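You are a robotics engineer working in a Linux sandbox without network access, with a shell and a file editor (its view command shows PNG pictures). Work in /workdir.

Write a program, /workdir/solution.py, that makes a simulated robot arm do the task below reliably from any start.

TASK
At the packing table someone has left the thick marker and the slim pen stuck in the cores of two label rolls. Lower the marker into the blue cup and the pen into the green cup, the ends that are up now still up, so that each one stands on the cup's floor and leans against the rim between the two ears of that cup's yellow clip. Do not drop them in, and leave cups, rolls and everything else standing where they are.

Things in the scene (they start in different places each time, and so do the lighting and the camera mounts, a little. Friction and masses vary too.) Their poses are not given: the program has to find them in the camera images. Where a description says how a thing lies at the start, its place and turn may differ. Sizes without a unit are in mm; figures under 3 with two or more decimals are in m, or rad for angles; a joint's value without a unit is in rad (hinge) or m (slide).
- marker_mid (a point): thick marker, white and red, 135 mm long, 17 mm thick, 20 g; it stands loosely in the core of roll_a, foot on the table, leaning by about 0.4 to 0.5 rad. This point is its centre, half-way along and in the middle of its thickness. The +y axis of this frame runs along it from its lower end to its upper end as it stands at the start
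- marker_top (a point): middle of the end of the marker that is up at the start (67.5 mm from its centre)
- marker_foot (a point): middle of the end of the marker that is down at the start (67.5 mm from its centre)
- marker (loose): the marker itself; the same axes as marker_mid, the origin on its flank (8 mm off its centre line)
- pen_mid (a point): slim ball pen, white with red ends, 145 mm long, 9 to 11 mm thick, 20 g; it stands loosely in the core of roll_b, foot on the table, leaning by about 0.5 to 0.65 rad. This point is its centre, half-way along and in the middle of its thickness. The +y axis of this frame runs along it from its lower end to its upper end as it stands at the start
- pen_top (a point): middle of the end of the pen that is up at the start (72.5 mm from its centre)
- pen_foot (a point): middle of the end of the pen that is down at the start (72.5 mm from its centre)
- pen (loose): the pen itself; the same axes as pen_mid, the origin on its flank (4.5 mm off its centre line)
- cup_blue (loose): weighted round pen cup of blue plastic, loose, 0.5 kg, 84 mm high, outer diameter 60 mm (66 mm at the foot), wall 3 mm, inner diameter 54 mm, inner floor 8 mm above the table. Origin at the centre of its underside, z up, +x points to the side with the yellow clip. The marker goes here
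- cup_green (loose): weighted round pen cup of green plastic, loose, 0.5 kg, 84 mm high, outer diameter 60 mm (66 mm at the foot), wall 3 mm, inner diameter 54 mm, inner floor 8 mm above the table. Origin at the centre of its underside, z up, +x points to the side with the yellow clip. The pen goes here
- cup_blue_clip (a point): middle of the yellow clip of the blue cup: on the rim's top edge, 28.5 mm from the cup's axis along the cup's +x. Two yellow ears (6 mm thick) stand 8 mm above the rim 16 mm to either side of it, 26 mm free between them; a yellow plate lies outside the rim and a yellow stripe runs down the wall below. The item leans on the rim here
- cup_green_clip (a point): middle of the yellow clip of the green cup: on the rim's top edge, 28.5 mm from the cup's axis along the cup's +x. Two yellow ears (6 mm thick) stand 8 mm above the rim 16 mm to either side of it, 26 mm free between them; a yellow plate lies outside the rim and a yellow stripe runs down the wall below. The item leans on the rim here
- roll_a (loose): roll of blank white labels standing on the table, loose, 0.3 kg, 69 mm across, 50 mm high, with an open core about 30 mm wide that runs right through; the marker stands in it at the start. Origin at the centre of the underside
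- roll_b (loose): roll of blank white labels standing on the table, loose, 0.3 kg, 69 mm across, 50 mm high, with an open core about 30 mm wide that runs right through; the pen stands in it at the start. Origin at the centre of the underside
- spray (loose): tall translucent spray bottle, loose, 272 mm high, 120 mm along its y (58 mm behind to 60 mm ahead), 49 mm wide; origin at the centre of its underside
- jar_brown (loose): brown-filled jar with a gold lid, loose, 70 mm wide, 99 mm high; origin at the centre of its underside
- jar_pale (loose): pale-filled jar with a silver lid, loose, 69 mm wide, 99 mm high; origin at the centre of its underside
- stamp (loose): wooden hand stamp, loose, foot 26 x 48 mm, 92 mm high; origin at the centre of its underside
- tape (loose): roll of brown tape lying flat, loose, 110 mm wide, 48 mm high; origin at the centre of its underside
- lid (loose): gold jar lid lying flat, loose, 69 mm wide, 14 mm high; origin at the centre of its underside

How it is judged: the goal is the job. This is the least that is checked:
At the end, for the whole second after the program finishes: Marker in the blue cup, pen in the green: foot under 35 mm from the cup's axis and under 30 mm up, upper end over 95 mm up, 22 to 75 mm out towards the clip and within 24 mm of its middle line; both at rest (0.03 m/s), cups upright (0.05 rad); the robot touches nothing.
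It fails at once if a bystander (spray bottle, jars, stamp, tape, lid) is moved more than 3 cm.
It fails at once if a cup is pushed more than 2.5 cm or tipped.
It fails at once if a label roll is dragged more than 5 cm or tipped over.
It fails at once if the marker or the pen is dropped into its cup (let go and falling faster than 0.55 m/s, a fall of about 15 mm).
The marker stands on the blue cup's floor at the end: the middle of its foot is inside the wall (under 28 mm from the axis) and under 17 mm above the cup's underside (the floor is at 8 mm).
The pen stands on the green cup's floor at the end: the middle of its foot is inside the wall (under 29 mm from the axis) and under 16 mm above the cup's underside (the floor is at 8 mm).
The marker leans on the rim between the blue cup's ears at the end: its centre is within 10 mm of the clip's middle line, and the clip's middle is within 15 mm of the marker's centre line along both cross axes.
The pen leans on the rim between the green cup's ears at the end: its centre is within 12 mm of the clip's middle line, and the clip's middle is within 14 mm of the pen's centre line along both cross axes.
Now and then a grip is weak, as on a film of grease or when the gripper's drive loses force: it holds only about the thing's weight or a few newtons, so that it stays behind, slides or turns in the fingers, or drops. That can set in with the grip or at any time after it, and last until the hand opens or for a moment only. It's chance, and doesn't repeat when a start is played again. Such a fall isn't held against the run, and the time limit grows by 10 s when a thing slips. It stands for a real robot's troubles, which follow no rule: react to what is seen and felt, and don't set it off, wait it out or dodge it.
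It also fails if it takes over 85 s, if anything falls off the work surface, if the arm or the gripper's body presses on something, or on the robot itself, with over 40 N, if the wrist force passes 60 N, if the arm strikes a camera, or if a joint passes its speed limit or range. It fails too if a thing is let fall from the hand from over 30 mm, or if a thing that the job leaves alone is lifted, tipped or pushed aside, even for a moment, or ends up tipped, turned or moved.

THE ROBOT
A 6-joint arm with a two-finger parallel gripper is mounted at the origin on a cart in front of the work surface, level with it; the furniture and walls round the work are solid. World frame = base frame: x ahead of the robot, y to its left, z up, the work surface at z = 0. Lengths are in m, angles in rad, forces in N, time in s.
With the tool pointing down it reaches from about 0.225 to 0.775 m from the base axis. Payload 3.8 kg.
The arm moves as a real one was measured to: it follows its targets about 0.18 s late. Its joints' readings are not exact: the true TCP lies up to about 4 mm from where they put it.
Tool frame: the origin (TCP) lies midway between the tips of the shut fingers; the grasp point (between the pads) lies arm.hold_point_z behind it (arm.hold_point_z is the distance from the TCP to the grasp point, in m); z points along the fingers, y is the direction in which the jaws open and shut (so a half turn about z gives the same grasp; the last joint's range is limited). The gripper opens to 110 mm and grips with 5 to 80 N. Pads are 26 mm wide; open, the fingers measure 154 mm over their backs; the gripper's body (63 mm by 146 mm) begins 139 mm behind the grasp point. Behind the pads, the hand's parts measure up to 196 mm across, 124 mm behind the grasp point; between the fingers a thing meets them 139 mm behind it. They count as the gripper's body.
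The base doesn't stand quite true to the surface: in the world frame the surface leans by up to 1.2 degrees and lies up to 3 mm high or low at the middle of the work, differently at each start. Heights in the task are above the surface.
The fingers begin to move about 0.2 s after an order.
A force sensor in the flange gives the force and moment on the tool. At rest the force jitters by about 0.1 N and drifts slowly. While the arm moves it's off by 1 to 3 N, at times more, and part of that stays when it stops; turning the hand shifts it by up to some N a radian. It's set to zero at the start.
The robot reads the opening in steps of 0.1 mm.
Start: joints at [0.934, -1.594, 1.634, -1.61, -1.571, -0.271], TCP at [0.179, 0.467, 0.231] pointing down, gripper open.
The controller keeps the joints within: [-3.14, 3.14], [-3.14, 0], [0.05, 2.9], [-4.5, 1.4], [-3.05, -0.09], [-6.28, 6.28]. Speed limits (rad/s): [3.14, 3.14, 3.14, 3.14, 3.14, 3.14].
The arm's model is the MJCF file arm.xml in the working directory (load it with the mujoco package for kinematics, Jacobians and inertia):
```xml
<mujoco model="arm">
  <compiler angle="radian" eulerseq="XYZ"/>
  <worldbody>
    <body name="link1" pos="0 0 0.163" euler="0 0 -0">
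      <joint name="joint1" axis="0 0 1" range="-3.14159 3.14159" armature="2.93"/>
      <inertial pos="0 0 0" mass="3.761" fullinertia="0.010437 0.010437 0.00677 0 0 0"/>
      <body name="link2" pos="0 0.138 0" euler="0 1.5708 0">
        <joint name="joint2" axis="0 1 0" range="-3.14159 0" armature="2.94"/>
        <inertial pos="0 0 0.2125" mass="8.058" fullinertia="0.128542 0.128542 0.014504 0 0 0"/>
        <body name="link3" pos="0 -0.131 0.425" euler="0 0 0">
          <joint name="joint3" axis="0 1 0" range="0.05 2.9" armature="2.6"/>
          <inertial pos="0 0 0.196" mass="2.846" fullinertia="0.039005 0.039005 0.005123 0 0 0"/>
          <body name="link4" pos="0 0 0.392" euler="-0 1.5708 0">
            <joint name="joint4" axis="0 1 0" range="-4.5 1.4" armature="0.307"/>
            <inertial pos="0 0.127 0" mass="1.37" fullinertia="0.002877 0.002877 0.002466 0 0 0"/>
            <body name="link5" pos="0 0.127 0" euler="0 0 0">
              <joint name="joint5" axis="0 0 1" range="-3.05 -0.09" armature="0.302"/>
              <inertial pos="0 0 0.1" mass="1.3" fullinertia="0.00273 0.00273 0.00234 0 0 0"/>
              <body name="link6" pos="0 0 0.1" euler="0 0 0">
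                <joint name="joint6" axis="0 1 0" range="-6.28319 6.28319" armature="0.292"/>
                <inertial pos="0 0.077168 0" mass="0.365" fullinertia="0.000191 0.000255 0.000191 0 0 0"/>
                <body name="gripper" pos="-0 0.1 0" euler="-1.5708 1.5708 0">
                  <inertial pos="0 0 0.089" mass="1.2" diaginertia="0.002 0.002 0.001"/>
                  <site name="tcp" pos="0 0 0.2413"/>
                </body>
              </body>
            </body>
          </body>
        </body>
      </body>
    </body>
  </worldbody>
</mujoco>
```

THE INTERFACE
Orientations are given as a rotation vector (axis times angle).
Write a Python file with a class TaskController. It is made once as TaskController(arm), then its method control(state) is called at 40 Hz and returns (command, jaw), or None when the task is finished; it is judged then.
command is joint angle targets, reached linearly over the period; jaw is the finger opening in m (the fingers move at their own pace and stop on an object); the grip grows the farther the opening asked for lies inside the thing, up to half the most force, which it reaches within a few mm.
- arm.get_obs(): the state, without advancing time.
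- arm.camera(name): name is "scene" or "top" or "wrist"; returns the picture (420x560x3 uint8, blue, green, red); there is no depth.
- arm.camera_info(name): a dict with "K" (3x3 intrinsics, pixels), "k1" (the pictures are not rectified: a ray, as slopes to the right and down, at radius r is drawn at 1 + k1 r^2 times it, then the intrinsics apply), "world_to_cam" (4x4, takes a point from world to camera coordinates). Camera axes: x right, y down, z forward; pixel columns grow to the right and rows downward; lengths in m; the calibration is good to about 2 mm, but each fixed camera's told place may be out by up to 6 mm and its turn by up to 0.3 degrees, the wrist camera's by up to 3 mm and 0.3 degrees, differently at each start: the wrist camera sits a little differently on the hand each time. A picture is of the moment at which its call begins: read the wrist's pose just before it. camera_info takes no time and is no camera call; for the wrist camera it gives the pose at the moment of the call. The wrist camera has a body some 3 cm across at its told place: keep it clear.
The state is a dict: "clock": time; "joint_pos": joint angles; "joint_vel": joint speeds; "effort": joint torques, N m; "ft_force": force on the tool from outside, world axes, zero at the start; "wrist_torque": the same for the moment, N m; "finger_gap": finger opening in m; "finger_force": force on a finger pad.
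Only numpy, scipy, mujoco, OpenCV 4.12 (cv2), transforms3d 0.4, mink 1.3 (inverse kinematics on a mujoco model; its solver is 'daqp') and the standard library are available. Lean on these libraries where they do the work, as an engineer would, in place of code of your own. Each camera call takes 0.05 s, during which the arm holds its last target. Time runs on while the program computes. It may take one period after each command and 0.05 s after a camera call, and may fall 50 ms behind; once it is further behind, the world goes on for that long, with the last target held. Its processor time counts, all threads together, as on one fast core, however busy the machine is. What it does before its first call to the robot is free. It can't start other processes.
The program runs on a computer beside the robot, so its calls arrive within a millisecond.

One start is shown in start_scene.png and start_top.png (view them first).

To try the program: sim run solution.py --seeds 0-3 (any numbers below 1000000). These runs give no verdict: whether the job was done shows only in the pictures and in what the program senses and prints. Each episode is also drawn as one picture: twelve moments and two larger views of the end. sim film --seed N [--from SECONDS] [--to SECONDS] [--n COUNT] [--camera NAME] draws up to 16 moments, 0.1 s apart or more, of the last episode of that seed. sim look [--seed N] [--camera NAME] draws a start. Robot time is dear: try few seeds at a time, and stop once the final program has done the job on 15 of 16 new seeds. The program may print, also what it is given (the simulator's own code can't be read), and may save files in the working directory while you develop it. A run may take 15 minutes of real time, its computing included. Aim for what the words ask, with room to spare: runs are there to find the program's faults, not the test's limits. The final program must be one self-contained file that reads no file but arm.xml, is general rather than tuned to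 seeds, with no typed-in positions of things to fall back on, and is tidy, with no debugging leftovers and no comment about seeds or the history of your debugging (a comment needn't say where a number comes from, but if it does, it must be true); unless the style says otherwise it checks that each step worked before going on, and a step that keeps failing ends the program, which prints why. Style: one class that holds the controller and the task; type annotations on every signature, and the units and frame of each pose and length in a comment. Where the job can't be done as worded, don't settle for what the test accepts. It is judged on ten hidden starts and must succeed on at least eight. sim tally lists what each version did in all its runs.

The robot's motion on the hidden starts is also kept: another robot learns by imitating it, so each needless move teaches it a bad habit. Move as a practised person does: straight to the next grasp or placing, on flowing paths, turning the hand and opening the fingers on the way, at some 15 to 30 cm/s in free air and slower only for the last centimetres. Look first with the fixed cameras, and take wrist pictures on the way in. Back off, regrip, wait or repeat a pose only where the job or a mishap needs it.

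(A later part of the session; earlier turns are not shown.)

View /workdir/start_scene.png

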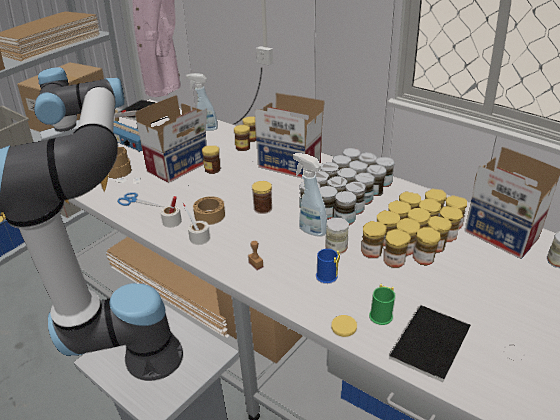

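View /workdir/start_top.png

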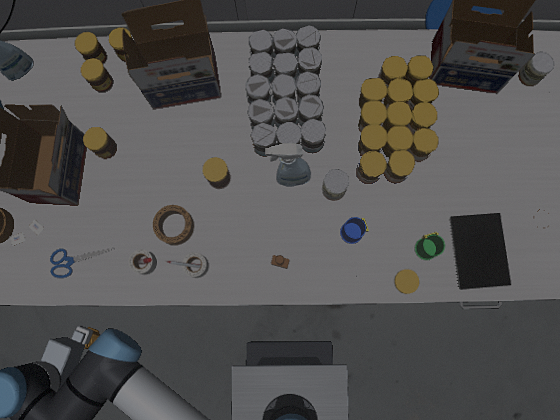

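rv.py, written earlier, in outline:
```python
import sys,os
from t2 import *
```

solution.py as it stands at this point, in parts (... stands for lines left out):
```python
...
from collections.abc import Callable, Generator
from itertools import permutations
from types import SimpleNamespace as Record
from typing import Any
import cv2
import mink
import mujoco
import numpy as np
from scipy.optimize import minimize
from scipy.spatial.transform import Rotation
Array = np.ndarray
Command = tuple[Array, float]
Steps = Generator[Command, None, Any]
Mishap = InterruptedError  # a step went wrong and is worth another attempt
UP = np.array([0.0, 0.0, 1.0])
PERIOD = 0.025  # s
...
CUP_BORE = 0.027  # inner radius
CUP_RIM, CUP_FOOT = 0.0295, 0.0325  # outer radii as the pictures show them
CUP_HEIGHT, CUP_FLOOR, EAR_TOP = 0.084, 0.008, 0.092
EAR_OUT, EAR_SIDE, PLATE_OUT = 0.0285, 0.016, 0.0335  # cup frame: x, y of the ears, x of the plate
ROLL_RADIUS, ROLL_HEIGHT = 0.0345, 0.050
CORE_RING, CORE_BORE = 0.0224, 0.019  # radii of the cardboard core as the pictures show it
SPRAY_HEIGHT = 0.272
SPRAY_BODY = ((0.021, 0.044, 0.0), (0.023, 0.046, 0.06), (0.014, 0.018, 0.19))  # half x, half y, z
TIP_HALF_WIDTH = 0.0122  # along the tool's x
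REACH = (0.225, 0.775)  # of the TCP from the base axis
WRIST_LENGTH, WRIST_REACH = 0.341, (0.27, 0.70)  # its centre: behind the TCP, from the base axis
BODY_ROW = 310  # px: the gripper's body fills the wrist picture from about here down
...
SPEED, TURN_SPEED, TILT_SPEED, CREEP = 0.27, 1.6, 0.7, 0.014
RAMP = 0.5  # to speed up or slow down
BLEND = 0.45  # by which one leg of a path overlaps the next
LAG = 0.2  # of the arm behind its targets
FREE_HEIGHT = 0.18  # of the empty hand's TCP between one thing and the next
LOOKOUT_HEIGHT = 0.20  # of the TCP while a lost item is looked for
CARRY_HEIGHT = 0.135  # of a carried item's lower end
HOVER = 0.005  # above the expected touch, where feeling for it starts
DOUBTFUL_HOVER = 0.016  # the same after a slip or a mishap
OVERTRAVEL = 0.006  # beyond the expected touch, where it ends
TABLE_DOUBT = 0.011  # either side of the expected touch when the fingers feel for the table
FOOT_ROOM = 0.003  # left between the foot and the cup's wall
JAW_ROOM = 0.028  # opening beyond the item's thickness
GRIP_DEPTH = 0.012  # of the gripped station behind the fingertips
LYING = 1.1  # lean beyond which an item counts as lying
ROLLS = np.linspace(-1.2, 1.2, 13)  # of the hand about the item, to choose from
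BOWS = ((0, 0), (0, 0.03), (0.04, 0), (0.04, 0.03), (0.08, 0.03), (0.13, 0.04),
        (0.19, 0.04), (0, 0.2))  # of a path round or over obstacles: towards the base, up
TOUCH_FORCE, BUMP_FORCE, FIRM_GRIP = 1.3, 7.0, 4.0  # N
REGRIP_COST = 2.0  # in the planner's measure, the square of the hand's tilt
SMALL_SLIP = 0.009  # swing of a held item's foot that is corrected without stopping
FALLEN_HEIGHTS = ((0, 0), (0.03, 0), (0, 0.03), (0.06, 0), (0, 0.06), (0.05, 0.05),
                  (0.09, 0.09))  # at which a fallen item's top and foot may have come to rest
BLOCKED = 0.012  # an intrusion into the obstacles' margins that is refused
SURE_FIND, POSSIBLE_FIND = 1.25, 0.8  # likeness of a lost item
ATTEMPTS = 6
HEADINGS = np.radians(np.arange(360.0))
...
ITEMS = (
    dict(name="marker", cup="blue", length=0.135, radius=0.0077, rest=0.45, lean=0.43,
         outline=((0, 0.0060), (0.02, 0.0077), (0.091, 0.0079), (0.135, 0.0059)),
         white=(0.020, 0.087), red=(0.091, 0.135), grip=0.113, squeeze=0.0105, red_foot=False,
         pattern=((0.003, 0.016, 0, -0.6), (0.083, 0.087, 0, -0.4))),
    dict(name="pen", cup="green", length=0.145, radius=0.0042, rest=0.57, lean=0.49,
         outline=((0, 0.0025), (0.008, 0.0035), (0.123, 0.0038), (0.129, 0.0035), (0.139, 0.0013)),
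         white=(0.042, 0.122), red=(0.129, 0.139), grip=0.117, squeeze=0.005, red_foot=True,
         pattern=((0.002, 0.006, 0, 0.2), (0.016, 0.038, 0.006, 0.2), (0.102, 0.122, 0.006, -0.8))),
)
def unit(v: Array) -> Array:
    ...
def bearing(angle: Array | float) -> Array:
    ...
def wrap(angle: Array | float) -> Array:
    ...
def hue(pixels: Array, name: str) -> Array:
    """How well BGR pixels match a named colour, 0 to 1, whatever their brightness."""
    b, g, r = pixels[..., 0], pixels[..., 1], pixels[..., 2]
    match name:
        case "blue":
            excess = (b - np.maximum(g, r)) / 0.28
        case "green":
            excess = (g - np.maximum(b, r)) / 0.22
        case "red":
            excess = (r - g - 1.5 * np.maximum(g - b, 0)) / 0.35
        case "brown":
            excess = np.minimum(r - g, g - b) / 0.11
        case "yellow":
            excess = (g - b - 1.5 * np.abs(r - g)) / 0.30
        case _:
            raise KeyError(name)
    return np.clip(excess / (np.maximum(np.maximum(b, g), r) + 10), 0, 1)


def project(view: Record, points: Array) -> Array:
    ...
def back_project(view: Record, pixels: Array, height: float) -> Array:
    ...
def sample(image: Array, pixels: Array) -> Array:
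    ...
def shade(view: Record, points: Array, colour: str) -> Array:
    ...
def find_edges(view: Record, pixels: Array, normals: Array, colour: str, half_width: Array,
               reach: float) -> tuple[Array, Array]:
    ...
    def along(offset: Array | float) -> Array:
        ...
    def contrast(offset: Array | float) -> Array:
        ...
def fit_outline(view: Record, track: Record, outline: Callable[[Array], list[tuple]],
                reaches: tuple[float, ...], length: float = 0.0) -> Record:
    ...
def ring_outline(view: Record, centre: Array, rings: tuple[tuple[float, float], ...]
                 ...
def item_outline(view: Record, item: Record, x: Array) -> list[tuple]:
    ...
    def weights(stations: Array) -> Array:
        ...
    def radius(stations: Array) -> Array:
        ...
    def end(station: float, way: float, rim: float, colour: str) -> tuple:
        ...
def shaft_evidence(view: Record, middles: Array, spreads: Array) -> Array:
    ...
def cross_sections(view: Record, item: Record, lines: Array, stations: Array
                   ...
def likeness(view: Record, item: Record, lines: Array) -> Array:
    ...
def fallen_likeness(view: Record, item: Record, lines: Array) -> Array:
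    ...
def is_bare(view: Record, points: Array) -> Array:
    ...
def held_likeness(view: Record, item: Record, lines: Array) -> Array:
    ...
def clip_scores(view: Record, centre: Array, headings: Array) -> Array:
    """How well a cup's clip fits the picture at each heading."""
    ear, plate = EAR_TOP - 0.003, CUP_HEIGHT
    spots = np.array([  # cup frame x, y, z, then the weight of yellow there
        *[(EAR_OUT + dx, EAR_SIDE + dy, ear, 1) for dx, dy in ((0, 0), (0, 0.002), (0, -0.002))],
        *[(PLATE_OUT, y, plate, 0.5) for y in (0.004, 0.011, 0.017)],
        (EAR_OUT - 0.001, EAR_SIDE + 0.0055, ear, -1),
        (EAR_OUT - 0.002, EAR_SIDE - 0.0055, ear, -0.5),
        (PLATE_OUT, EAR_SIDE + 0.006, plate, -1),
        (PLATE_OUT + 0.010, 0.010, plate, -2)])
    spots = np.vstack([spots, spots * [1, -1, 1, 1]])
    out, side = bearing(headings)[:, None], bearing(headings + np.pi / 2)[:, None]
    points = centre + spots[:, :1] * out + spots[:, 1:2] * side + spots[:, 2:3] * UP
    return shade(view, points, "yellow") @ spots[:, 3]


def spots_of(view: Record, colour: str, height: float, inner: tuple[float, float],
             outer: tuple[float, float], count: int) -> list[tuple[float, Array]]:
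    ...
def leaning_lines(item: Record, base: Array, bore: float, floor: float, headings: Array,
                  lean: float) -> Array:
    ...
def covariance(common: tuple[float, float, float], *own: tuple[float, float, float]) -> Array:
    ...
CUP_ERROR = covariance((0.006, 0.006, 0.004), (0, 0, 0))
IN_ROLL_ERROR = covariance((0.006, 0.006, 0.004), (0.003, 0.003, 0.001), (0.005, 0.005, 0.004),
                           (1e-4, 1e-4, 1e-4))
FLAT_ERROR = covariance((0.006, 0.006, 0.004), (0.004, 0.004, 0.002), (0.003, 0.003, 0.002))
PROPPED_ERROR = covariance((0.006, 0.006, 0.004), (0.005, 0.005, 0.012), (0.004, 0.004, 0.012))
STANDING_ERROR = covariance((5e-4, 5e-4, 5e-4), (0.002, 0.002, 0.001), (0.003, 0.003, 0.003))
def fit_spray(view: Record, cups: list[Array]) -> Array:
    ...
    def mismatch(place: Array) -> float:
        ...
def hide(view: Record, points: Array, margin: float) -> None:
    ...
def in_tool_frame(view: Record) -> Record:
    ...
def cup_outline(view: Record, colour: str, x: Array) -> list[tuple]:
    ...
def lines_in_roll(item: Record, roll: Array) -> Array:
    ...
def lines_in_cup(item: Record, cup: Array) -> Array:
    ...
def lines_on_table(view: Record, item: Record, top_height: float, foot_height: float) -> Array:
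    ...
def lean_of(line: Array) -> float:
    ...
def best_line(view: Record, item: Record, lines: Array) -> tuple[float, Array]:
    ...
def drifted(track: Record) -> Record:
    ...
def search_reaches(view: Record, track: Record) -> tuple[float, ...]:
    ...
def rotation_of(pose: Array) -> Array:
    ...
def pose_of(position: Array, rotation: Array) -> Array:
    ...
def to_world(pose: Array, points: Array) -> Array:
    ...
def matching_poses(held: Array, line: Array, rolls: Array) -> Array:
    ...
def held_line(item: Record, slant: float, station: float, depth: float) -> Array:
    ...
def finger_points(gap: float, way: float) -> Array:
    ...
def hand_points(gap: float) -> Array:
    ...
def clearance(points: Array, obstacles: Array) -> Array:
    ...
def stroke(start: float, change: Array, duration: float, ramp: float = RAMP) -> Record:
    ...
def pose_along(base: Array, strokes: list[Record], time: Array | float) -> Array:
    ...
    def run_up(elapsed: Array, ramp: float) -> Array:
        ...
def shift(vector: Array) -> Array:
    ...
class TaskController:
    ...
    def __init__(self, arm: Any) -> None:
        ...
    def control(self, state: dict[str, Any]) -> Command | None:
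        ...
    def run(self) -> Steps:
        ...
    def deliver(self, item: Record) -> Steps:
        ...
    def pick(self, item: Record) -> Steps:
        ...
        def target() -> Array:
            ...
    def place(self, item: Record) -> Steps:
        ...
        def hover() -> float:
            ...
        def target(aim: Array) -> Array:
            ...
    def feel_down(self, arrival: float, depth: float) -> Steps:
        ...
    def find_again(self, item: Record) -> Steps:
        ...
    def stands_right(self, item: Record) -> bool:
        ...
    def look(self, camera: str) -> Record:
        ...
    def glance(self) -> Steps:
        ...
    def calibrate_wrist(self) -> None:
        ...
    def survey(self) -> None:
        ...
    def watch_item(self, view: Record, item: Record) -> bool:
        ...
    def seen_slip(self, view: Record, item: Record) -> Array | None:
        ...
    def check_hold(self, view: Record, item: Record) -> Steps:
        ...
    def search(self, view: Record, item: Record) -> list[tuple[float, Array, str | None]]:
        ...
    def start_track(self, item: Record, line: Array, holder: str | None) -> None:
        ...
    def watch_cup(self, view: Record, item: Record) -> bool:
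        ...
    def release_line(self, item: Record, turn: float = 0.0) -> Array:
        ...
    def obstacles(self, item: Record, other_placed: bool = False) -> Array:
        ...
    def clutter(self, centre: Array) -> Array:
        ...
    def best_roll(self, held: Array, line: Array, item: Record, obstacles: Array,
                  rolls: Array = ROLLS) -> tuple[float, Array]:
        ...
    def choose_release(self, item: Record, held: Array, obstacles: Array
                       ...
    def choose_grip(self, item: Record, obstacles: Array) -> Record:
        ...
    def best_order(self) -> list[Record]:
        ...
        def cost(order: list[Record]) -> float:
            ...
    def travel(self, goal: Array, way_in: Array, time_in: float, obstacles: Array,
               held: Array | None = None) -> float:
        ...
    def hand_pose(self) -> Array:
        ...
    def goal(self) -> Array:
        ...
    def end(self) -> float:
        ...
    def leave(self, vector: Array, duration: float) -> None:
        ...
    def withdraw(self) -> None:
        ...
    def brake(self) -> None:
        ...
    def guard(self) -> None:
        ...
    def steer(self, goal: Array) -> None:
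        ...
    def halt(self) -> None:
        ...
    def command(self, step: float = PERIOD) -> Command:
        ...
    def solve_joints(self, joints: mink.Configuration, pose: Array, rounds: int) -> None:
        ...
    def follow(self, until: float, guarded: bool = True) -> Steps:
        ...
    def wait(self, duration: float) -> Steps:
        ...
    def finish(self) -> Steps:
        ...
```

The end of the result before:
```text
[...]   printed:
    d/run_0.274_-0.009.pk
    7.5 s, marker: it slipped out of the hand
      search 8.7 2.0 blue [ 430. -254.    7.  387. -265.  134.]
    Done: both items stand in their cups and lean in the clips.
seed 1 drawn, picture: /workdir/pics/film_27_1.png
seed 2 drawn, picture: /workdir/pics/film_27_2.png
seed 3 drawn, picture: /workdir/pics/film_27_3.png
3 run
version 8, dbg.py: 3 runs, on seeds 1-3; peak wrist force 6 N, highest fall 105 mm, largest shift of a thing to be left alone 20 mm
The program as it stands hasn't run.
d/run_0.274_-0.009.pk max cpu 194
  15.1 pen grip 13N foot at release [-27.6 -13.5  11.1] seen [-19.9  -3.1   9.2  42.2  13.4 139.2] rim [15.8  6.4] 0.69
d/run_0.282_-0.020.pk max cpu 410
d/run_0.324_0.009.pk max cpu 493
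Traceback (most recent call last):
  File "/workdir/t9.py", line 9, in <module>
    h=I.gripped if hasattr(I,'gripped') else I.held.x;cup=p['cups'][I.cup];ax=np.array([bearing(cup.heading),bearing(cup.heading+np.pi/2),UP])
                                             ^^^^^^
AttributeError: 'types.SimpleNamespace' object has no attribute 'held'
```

```bash
cd /workdir; sed -i "s/k=int(c0\[1\]<.008);p=\(.*\)\[-1\];I=/p=\1[-1];k=p['k'];I=/" t9.py; export Y=150 S=140; L=1 python rv.py d/run_0.324_0.009.pk 10 25 > o.txt; grep tcp o.txt; grep -v tcp o.txt | awk '$1>13.5&&$1<21.3&&NR%6==0';cp pics/A.png pics/B.png; Y=178 S=80 python rv.py d/run_0.274_-0.009.pk 8 40; cat > t13.py <<'E'
from rv import *
log,pics,V,c=load('d/run_0.282_-0.020.pk');p=pics[-1];c.items=p['items'];c.cups=p['cups'];c.spray=p['spray'];c.first_views=V[1:3];it=c.items[0]
ob=c.obstacles(it);cl=c.clutter(it.track.x[1]);print(cl,c.cups['blue'].track.x)
g=c.choose_grip(it,np.vstack([ob,cl]));P=matching_poses(g.held,it.track.x,g.roll)[0];print(g,P)
print([clearance(to_world(P,hand_points(.0434)),o[None]).round(3).item() for o in np.vstack([ob,cl])])
E
python t13.py
```

View /workdir/pics/B.png

View /workdir/pics/A.png

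```text
10.08 marker tcp [562.2 163.6 200. ] [552.7 -92.7   2.7 514.1 -44.8 122.9 543.4 -79.8  -0.5] 0.93
11.30 marker tcp [532.3 152.7 200. ] [599.2 122.9   8.3 676.6 233.5   8.6] 0.84
13.00 marker tcp [647.3 217.8 184.5] [600.7 124.1   5.7 678.1 234.7   5.7] 0.95
13.30 marker tcp [671.  231.1 176.1] [601.6 124.7   6.  678.9 235.4   6.2] 0.93
13.80 marker tcp [674.2 228.4 106.7] [601.5 124.8   7.6 678.8 235.4   8. ] 1.0
14.28 marker tcp [667.5 219.2  32.4] [600.9 124.2   9.  678.2 234.8   9.8] 1.0
18.02 marker tcp [659.7 205.4 186.3] held [-112.    -0.    11.2   21.6   -0.    -8.2] 0 cup [608.3 210.8  -0.6] 0.96 340.0
18.18 marker tcp [658.6 203.3 196.8] held [-111.1    0.    43.3   12.6    0.   -10.6] 0 cup [608.3 210.8  -0.6] 0.96 340.0
18.38 marker tcp [657.1 200.6 210.9] held [-111.1    0.    43.3   12.6    0.   -10.6] 0 cup [608.4 210.5  -0.4] 0.85 340.0
18.68 marker tcp [649.5 198.6 230.1] held [-111.1    0.    43.3   12.6    0.   -10.6] 0 cup [608.2 210.3  -0.2] 0.83 338.0
18.93 marker tcp [634.1 202.  220.7] held [-111.1    0.    43.3   12.6    0.   -10.6] 0 cup [608.  209.8  -0. ] 0.8 339.0
19.18 marker tcp [621.1 206.  185.7] held [-111.1    0.    43.3   12.6    0.   -10.6] 0 cup [607.9 209.4   0.1] 0.93 339.0
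21.95 marker tcp [575.3 222.3 147.5] [590.6 216.   10.6 643.2 195.9 133.3] 0
22.65 marker tcp [521.3 242.7 185.1] [590.6 216.   10.6 643.2 195.9 133.3] 0
13.600 [676.1 231.8 139.4] [-6.2 11.8 -0. ] [ 41.9 -19.7  20.6] 43.4 0.0 43.4 0
13.750 [674.8 229.4 115. ] [-5.2 12.   0.3] [ 41.1 -20.1  20.8] 43.4 0.0 43.4 0
13.950 [672.1 225.5  81.7] [-7.  13.7  0.9] [63.3 -9.8 15.8] 43.4 0.4 43.4 1
14.100 [670.  222.4  57. ] [-6.4 12.6  0. ] [ 39.6 -19.1  21.4] 43.4 0.0 43.4 0
14.250 [667.8 219.5  35.4] [-6.3 12.   0.8] [ 47.7 -19.   20.5] 43.4 0.1 43.4 0
14.450 [666.1 217.3  18.5] [-6.8 13.  -0.7] [ 49.3 -24.3  21.4] 43.4 0.2 43.4 1
14.600 [665.8 216.9  15. ] [-4.8 13.8  0.3] [ 72.2 -47.8  18.3] 43.4 0.8 43.4 1
14.750 [665.5 216.5  13.6] [-4.8 13.1  0.5] [ 69.9 -43.8  18.5] 43.4 0.8 43.4 0
14.900 [665.4 216.4  11.7] [-5.2 13.7  0.5] [ 70.9 -44.6  19.9] 43.4 0.8 43.4 1
15.050 [665.4 216.4   9.6] [-5.5 13.7  0.5] [ 70.9 -42.7  19. ] 43.4 0.8 43.4 2
15.200 [665.3 216.4   7.5] [-5.1 12.9  0.2] [ 69.  -43.3  19.2] 43.4 0.7 43.4 1
15.350 [665.3 216.4   5.4] [-5.  13.1  0.7] [ 65.7 -39.9  19.8] 43.4 0.6 43.4 0
15.500 [665.3 216.4   3.3] [-5.1 12.8  0.1] [ 63.7 -38.9  17.9] 43.4 0.6 43.4 0
15.650 [665.3 216.3   1.2] [-5.5 12.9  0. ] [ 61.2 -38.3  17.7] 43.4 0.5 43.4 1
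15.800 [665.4 216.3  -0.8] [-5.6 12.9  2.6] [ 49.6 -18.5  17.9] 43.4 1.9 7.5 0
15.950 [665.5 216.4  -1. ] [-6.9 12.3  3.3] [35.7 10.8 17.2] 43.4 2.2 7.5 0
16.100 [665.4 216.4  -0.2] [-6.2 12.   0.3] [ 39.4 -14.4  21.7] 18.8 0.3 7.5 0
16.250 [665.4 216.3   0.1] [-6.4 12.  -0.6] [ 40.6 -18.5  20.5] 11.2 40.0 7.5 0
16.400 [665.4 216.3   0.2] [-6.1 11.9 -0.8] [ 42.6 -19.1  20.4] 11.2 40.0 7.5 0
16.550 [665.2 216.3   2.1] [-6.6 12.4 -2. ] [ 42.6 -18.1  20.7] 11.2 40.0 7.5 0
16.700 [665.1 216.3  14.5] [-6.3 12.4 -2.7] [ 43.1 -20.7  21.2] 11.2 40.0 7.5 1
16.850 [665.5 216.3  42.7] [-5.6 12.2 -2.8] [ 41.4 -19.7  19.5] 11.2 40.0 7.5 0
17.000 [666.  216.4  79.6] [-5.8 12.5 -0.2] [ 42.7 -21.1  19.9] 11.2 40.0 7.5 1
17.150 [665.9 215.9 111.9] [-4.6 13.2 -1. ] [ 38.1 -19.4  21.4] 11.2 40.0 7.5 0
17.300 [665.2 214.8 132.6] [-5.3 12.3 -1.5] [40.7 -3.4 22.2] 11.2 40.0 7.5 0
17.450 [664.1 213.1 145.4] [-5.4 13.2 -0.7] [45.7 22.6 24.1] 11.2 40.0 7.5 0
17.600 [663.  211.2 156.4] [-5.4 13.  -1.6] [48.9 49.  23.3] 11.2 40.0 7.5 0
17.750 [661.8 209.1 167. ] [-4.8 13.3 -1.3] [52.5 76.6 22.9] 11.2 40.0 7.5 0
17.900 [660.7 207.1 177.5] [-3.7 13.7 -2. ] [ 54.2 101.2  21.6] 11.2 40.0 7.5 0
18.100 [659.2 204.3 191.7] [-3.3 12.9 -1.4] [ 57.3 135.9  17.8] 11.2 40.0 7.5 0
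18.300 [657.6 201.7 205.5] [-3.1 13.3 -1.4] [ 58.7 160.9  15.9] 11.2 40.0 7.5 0
18.500 [655.4 199.2 220. ] [-4.1 12.3  0. ] [ 58.9 183.9  12.6] 11.2 40.0 7.5 1
18.650 [650.7 198.5 229.2] [-3.7 12.  -0.3] [ 58.8 192.4   8.3] 11.2 40.0 7.5 3
18.850 [639.1 200.6 227.2] [-3.1 12.3  1.8] [ 58.6 194.7   6.1] 11.2 40.0 7.5 0
19.050 [626.6 204.2 204.9] [-4.1 12.1  1.2] [ 64.1 195.1   6.3] 11.2 40.0 7.5 0
19.250 [618.6 206.7 173.5] [-3.5 11.6  0.9] [ 78.1 223.2   8.9] 11.2 40.0 7.5 0
19.400 [615.2 207.4 155.1] [-4.8 11.4  1.3] [ 74.6 217.6   6.6] 11.2 40.0 7.5 1
19.550 [613.6 207.5 145.4] [-5.6 12.4  1.9] [ 71.3 212.4   7.6] 11.2 40.0 7.5 1
19.700 [613.2 207.5 141.3] [-5.7 11.7  2.3] [ 69.8 207.2   6.3] 11.2 40.0 7.5 0
19.850 [613.1 207.5 138.8] [-5.3 11.9  1.9] [ 69.1 206.7   6.9] 11.2 40.0 7.5 1
20.000 [613.1 207.5 136.7] [-5.2 12.4  1.8] [ 69.  205.8   7.6] 11.2 40.0 7.5 1
20.150 [613.1 207.5 134.6] [-5.5 12.   1.8] [ 69.9 205.7   5.6] 11.2 40.0 7.5 0
20.300 [613.1 207.5 132.5] [-5.4 12.1  1.4] [ 68.5 205.4   5.9] 11.2 40.0 7.5 0
20.450 [613.1 207.5 130.4] [-4.8 12.3  1.5] [ 68.2 206.4   6.7] 11.2 40.0 7.5 1
20.600 [613.1 207.5 128.3] [-5.6 12.2  2. ] [ 69.2 205.    6.2] 11.2 40.0 7.5 0
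20.750 [613.1 207.5 126.2] [-5.4 11.8  1.9] [ 69.  203.9   6.4] 11.2 40.0 7.5 0
20.900 [613.1 207.5 124.1] [-5.3 11.3  1.7] [ 69.  202.5   6. ] 11.2 40.0 7.5 0
21.050 [613.1 207.5 122.3] [-5.1 12.   2. ] [ 67.6 205.5   6.2] 11.2 40.0 7.5 0
21.200 [613.1 207.5 121.6] [-5.  12.2  2. ] [ 66.1 202.6   6.8] 11.2 40.0 7.5 0
8.68 pen tcp [ 393.1 -273.2  179.8] [601.   79.    1.3 584.7   2.5 123.4 597.5  62.5   0. ] 0
10.10 pen tcp [523.7 -51.4 180. ] [609.7  84.8   0.5 586.6   5.4 119.6 601.1  67.4  -1.2] 0.91
10.40 pen tcp [560.    8.9 175.8] [609.7  84.6   0.2 586.2   5.7 119.6 601.   67.9  -1.6] 0.91
10.68 pen tcp [579.   25.4 144.9] [609.4  84.6   0.4 585.6   5.9 119.9 600.6  68.1  -1.6] 0.91
10.97 pen tcp [589.5  21.7 101.3] [609.1  84.5   0.7 585.3   5.9 120.2 600.4  68.1  -1.2] 0.89
13.20 pen tcp [566.7 134.  222.8] held [-74.5  -0.   78.2  17.8  -0.  -33.6] 0 cup [523.  275.6  -1.4] 0.77 120.0
13.55 pen tcp [557.6 227.  224.6] held [-74.5  -0.   78.2  17.8  -0.  -33.6] 0 cup [522.5 276.8  -2. ] 0.72 121.0
13.85 pen tcp [546.7 296.2 221.4] held [-74.5  -0.   78.2  17.8  -0.  -33.6] 0 cup [521.4 277.8  -1.9] 0.7 60.0
14.10 pen tcp [536.7 313.3 193.4] held [-74.5  -0.   78.2  17.8  -0.  -33.6] 0 cup [520.6 278.   -1.5] 0.66 59.0
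14.35 pen tcp [529.  309.7 149.2] held [-74.5  -0.   78.2  17.8  -0.  -33.6] 0 cup [519.8 275.8  -1.7] 0.77 59.0
15.72 pen tcp [523.1 300.7 122.7] [512.2 257.1   7.5 530.  318.9 137.5] 0.69
[[ 0.6139 -0.1311  0.008   0.105 ]
 [ 0.6259 -0.1311  0.008   0.055 ]
 [ 0.6379 -0.1311  0.008   0.055 ]
 [ 0.6379 -0.1191  0.008   0.055 ]
 [ 0.6379 -0.0351  0.008   0.105 ]
 [ 0.6379 -0.0231  0.008   0.105 ]
 [ 0.6379 -0.0111  0.008   0.105 ]
 [ 0.6379  0.0009  0.008   0.105 ]
 [ 0.6379  0.0129  0.008   0.105 ]] [[ 0.4613 -0.0868  0.    ]]
namespace(cost=np.float64(2.5479614864203217), held=array([[-0.1117, -0.    ,  0.0124],
       [ 0.0217,  0.    , -0.0082]]), roll=array([0.]), on_table=np.True_) [ 0.5401 -0.0625  0.005   1.2232 -0.141   0.0511]
[-0.00800000037997961, -0.014999999664723873, -0.006000000052154064, 0.01600000075995922, 0.012000000104308128, 0.23899999260902405, 0.1459999978542328, 0.1599999964237213, 0.1889999955892563, 0.19499999284744263, 0.17900000512599945, 0.04600000008940697, 0.0560000017285347, 0.06499999761581421, 0.05700000002980232, 0.035999998450279236, 0.035999998450279236, 0.035999998450279236, 0.035999998450279236, 0.0430000014603138]
```

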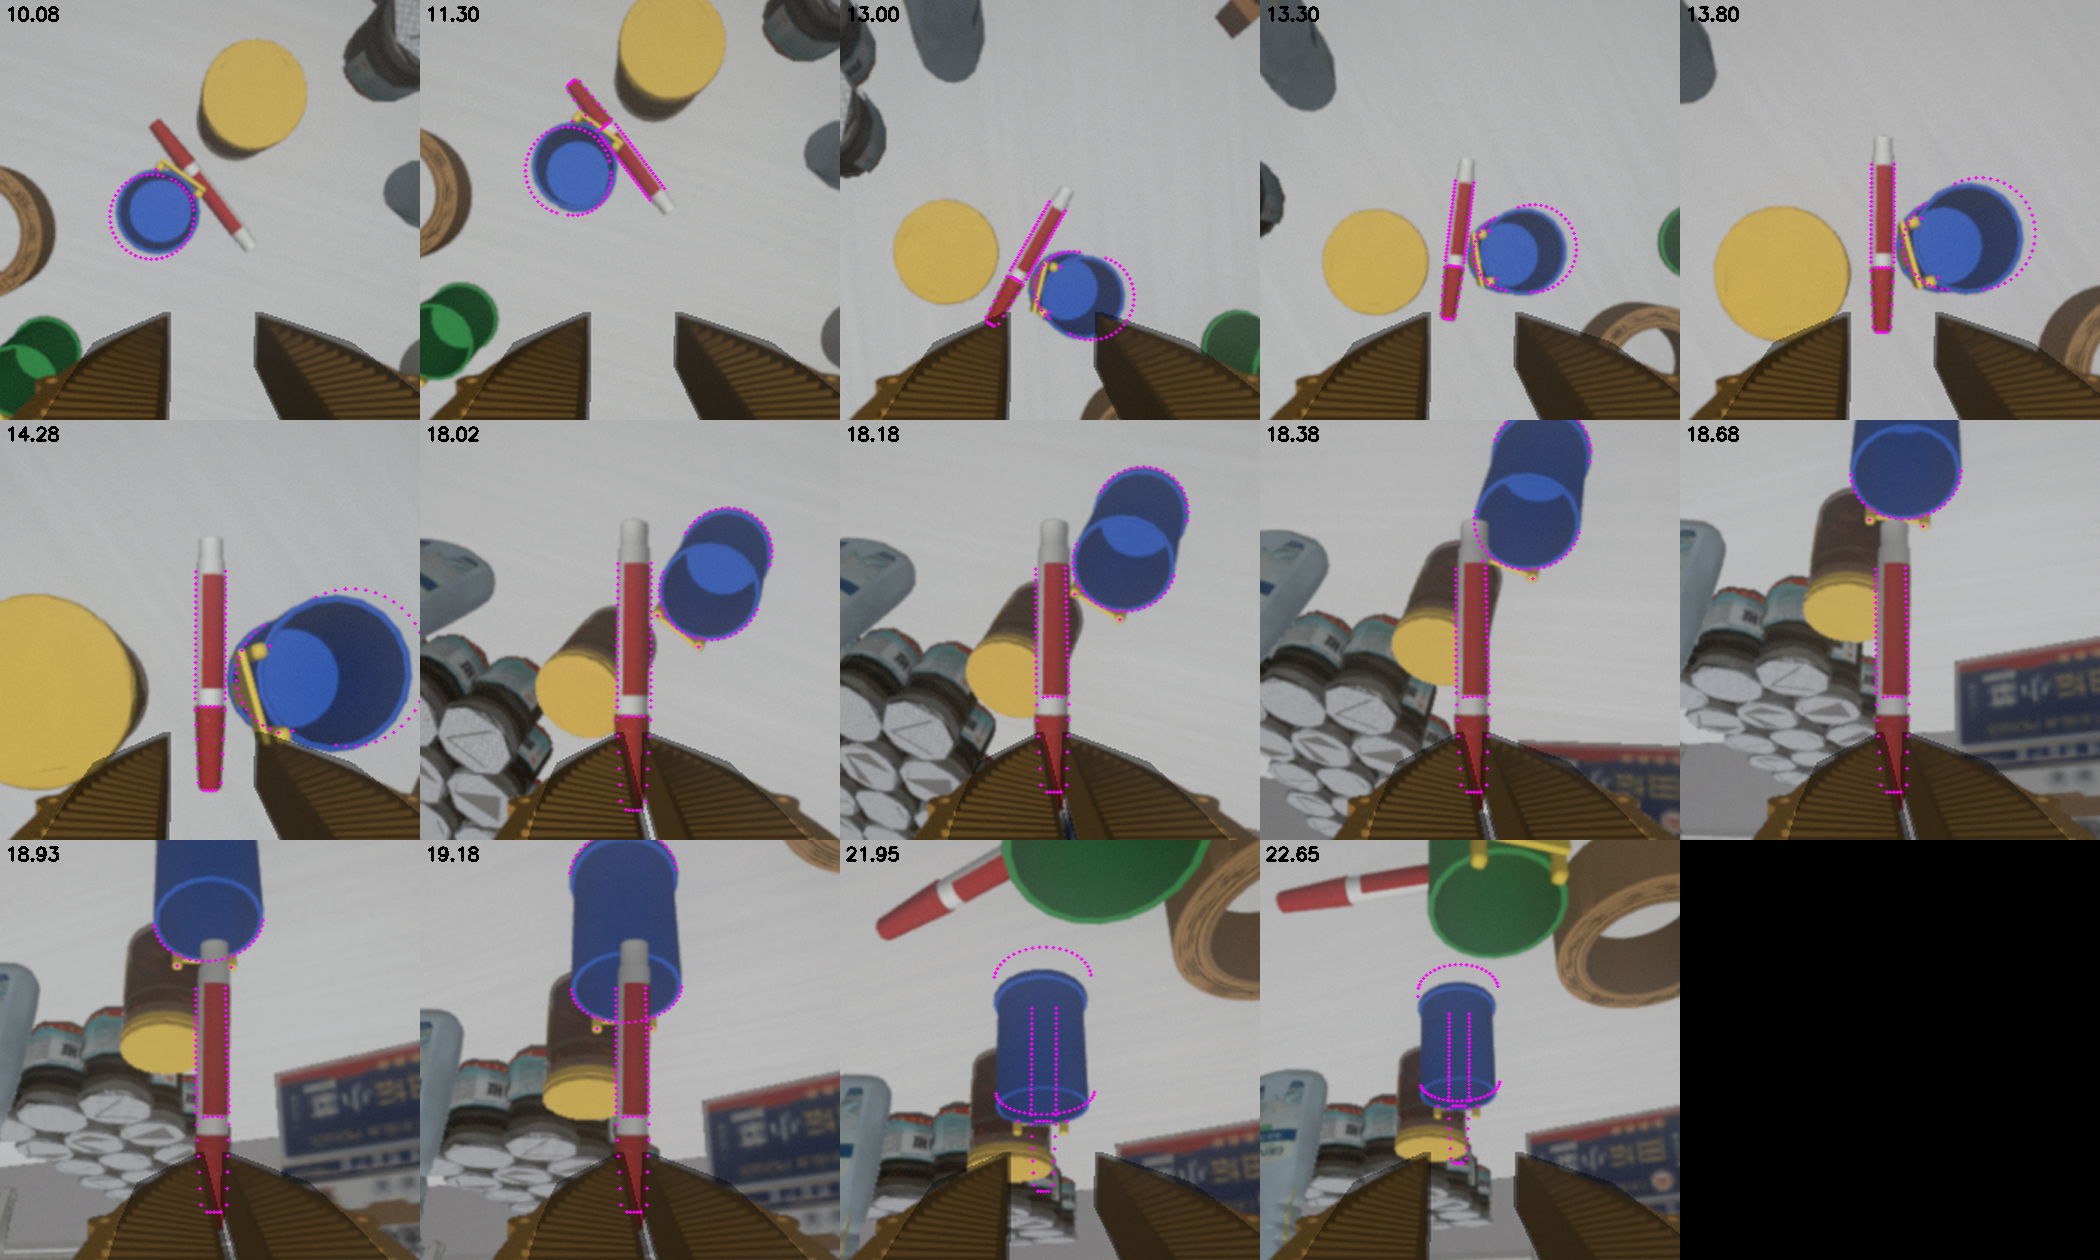

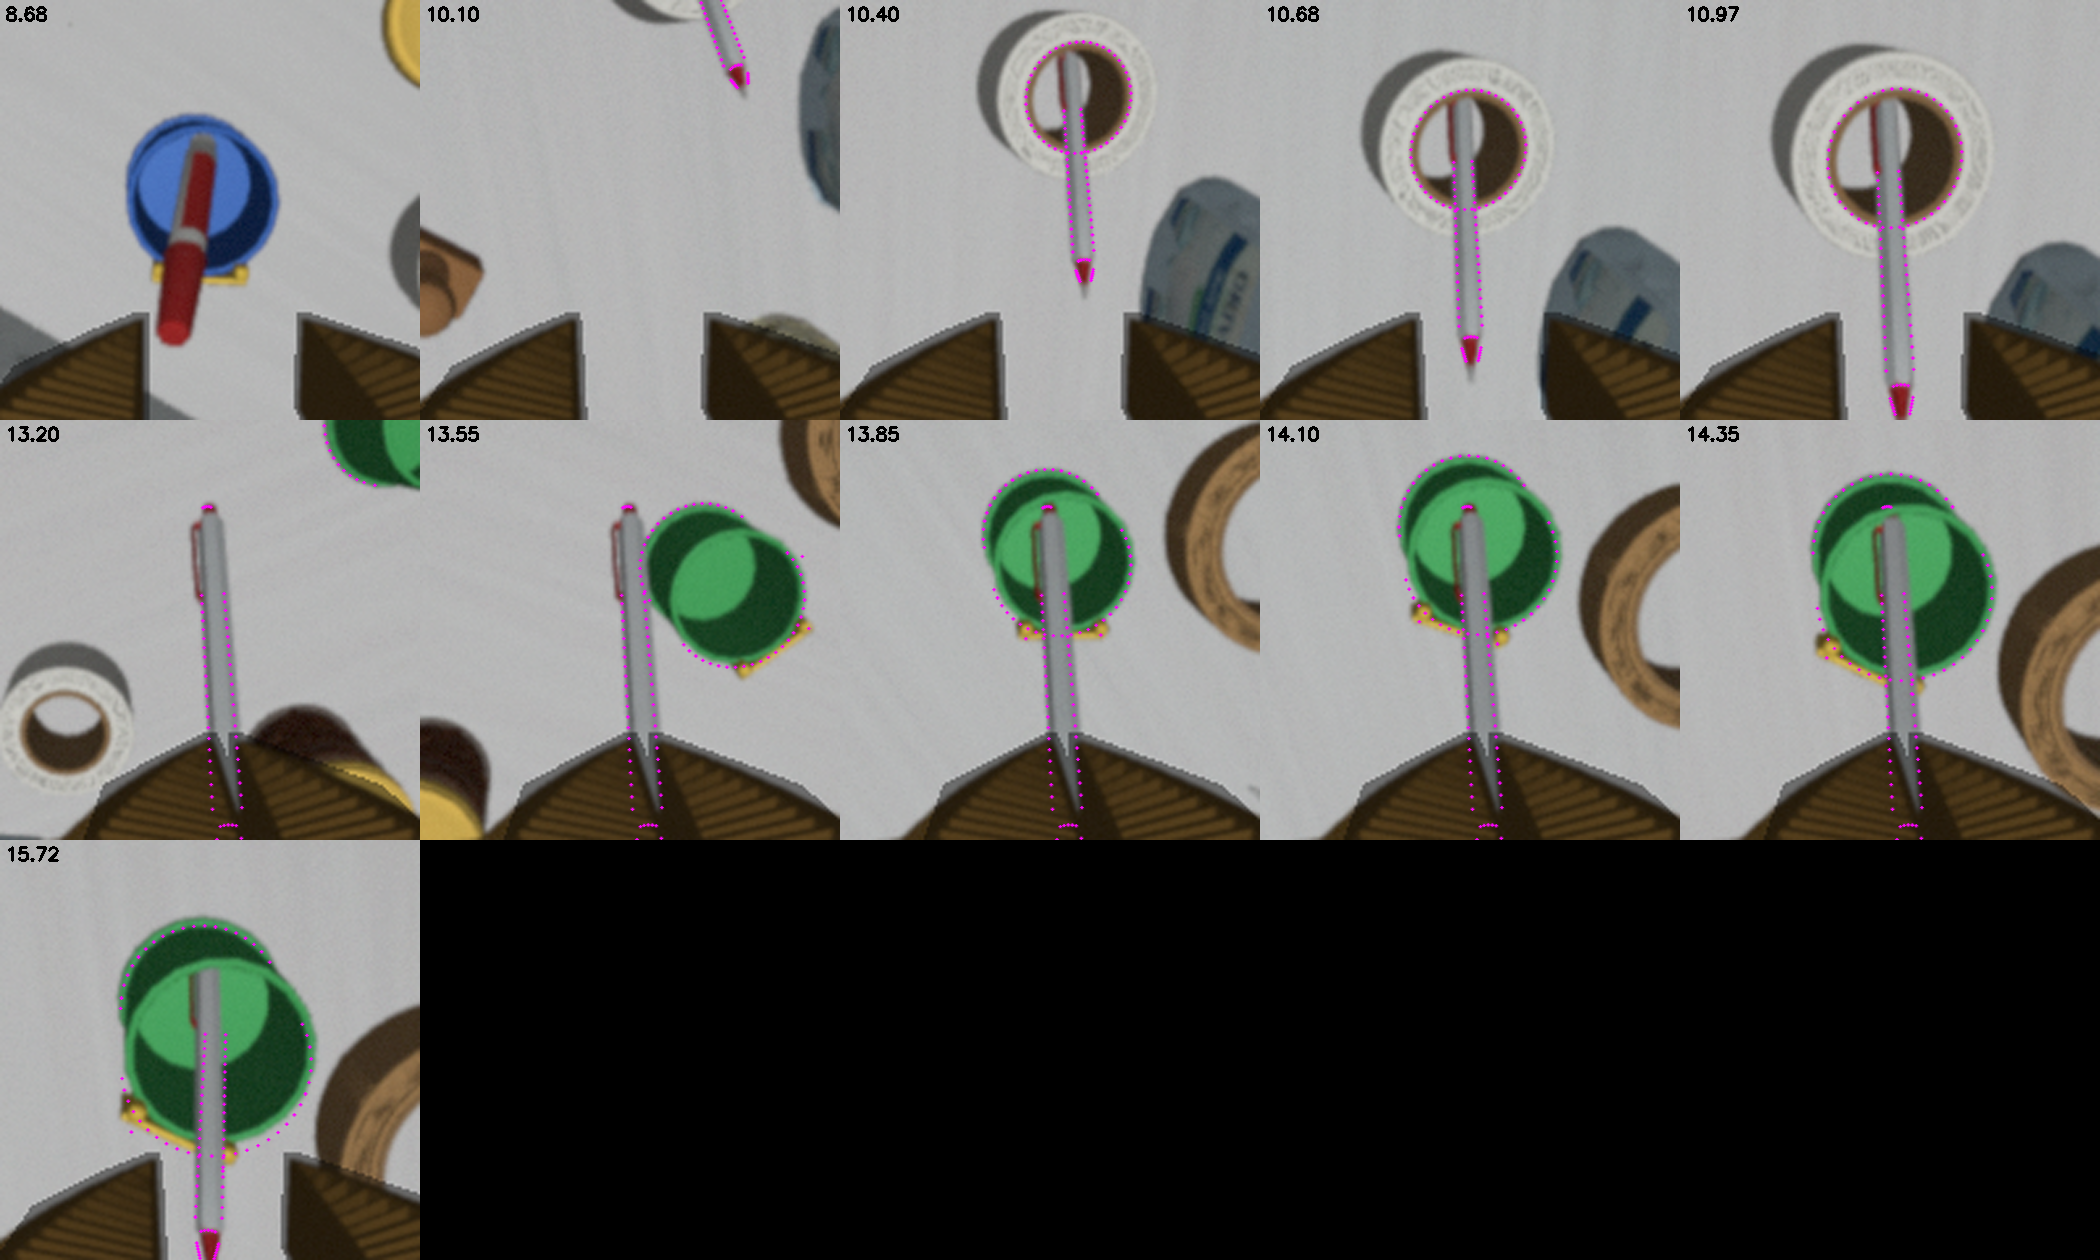

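```bash
cd /workdir; python - <<'E'
exec(open('ed.py').read())
rep("excess = (g - b - 1.5 * np.abs(r - g)) / 0.30","excess = (np.minimum(1.5 * g - 0.5 * r, 3 * r - 2 * g) - b) / 0.35")
rep('''    return shade(view, points, "yellow") @ spots[:, 3]''','''    halves = (shade(view, points, "yellow") * spots[:, 3]).reshape(len(headings), 2, -1).sum(2)
    return halves.sum(1) / 2 + halves.min(1)''')
save()
E
cat > t14.py <<'E'
from rv import *
import glob
def rep(s): 
    h=s.argmax();return '%3d %.1f/%.1f'%(h,s.max(),s[abs(wrap(HEADINGS-HEADINGS[h]))>.5].max())
for f in glob.glob('d/run*'):
  log,pics,V,c=load(f);print(f)
  for col in('blue','green'):
    print(col,rep(clip_scores(V[1],pics[1]['cups'][col].track.x[0],HEADINGS)),end=' | ')
    for p,v in zip(pics,V):
      it=p['items'][p['k']]
      if p['obs']['finger_force']>1 and it.cup==col and it.holder is None:
        hide(v,to_world(v.pose,it.held),it.radius+.001);print(rep(clip_scores(v,p['cups'][col].track.x[0],HEADINGS)),end=', ')
    print()
D=starts()
for f in sorted(glob.glob('lk/*.png')):
    d=dict(D[0]);d['top']=(D[0]['top'][0],cv2.imread(f));D.append(d)
for k,d in enumerate(D):
    a=Arm();a.d=d;a.o=d['obs'];c=TaskController(a);c.state=a.o;c.survey();print(k,[rep(u.votes*50) for u in c.cups.values()],end='\n' if k%3==2 else '  ')
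E
python t14.py
```

```text
d/run_0.324_0.009.pk
blue 340 6.5/2.0 | 339 6.0/1.4, 339 6.2/1.4,  38 1.4/0.9, 339 5.8/1.2, 341 5.9/1.0, 339 5.3/0.9, 
green 149 6.0/1.4 | 
d/run_0.274_-0.009.pk
blue 210 6.7/1.8 | 212 1.5/1.3, 211 5.6/1.8, 209 7.1/1.6, 
green  59 3.9/1.2 |  58 1.8/1.1,  57 2.4/1.1,  59 4.0/1.3,  59 3.4/1.3, 353 1.3/1.2, 
d/run_0.282_-0.020.pk
blue  33 6.2/1.5 | 
green  19 4.4/1.4 | 
0 ['  7 6.7/1.6', '264 7.8/2.0']  1 ['340 6.5/2.0', '149 6.0/1.4']  2 [' 33 6.2/1.5', ' 18 4.4/1.4']
3 ['210 6.9/2.0', ' 59 4.2/1.3']  4 [' 30 7.3/1.7', ' 61 5.6/1.5']  5 ['109 6.7/2.0', ' 14 4.4/1.4']
6 ['137 5.9/1.7', '115 7.1/2.0']  7 [' 84 4.9/1.6', '295 5.6/1.5']  8 ['281 7.1/2.4', '135 8.9/2.0']
9 ['281 7.9/2.3', '333 6.9/1.6']  10 [' 53 6.5/1.7', '302 8.1/1.9']  11 ['  9 5.7/1.7', ' 48 6.4/1.4']
12 [' 19 6.3/1.8', '335 7.1/1.6']  13 ['210 4.5/1.4', '139 3.7/1.7']  14 ['110 7.8/1.7', '204 5.9/1.7']
15 ['314 5.0/1.8', '238 5.7/1.5']  16 [' 37 7.1/2.2', '142 9.0/1.7']  17 ['181 6.7/2.2', '199 5.9/1.8']
18 ['168 8.8/1.7', ' 67 7.2/2.2']  19 ['264 5.1/1.6', '352 5.4/1.5']  20 ['122 6.4/1.8', '316 7.0/1.5']
21 ['121 7.5/2.2', '185 8.6/1.8']  22 ['183 7.1/1.8', '250 5.7/1.6']  23 ['234 8.3/1.3', '345 5.4/1.4']
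24 ['  5 6.1/1.6', ' 89 4.6/1.4']  25 ['218 8.0/1.5', ' 64 4.8/1.7']  26 ['249 4.8/1.7', '184 6.3/2.1']
27 ['293 6.4/1.7', '143 5.7/1.4']  28 ['342 5.9/2.0', '199 7.5/2.1']  29 ['125 6.9/1.7', '142 7.5/2.0']
30 [' 78 2.7/1.0', '333 4.2/1.4']  31 [' 56 6.0/1.6', ' 13 5.1/1.5']  32 ['237 6.7/2.1', '138 5.7/1.8']
33 ['220 7.6/1.7', '144 8.4/1.7']  34 [' 79 5.1/1.5', ' 32 6.3/1.6']  35 [' 64 4.5/1.5', '100 3.6/1.3']
36 ['263 6.0/1.7', '198 5.0/1.5']  37 [' 69 6.1/1.6', '312 3.6/1.2']  38 ['353 5.2/1.7', '337 6.1/1.5']
39 ['327 3.5/1.2', '290 5.7/1.5']  40 ['154 6.3/1.8', '301 6.4/1.6']  41 ['321 7.3/2.3', '133 8.4/1.7']
42 ['154 8.8/1.8', '190 9.0/1.2']  43 [' 61 6.1/1.7', '209 9.0/1.9']  44 ['311 4.8/1.4', '328 5.2/1.8']
45 ['211 6.4/1.9', '314 5.5/1.5']  46 ['273 8.6/1.6', '230 8.9/1.8']  47 ['354 5.1/1.5', '182 6.3/1.7']
48 ['134 7.8/1.6', ' 75 4.9/1.2']  49 ['299 6.2/2.1', '225 9.0/2.0']  50 ['254 5.4/1.4', '249 6.9/1.5']
51 [' 22 4.6/1.6', ' 81 3.4/1.3']
```

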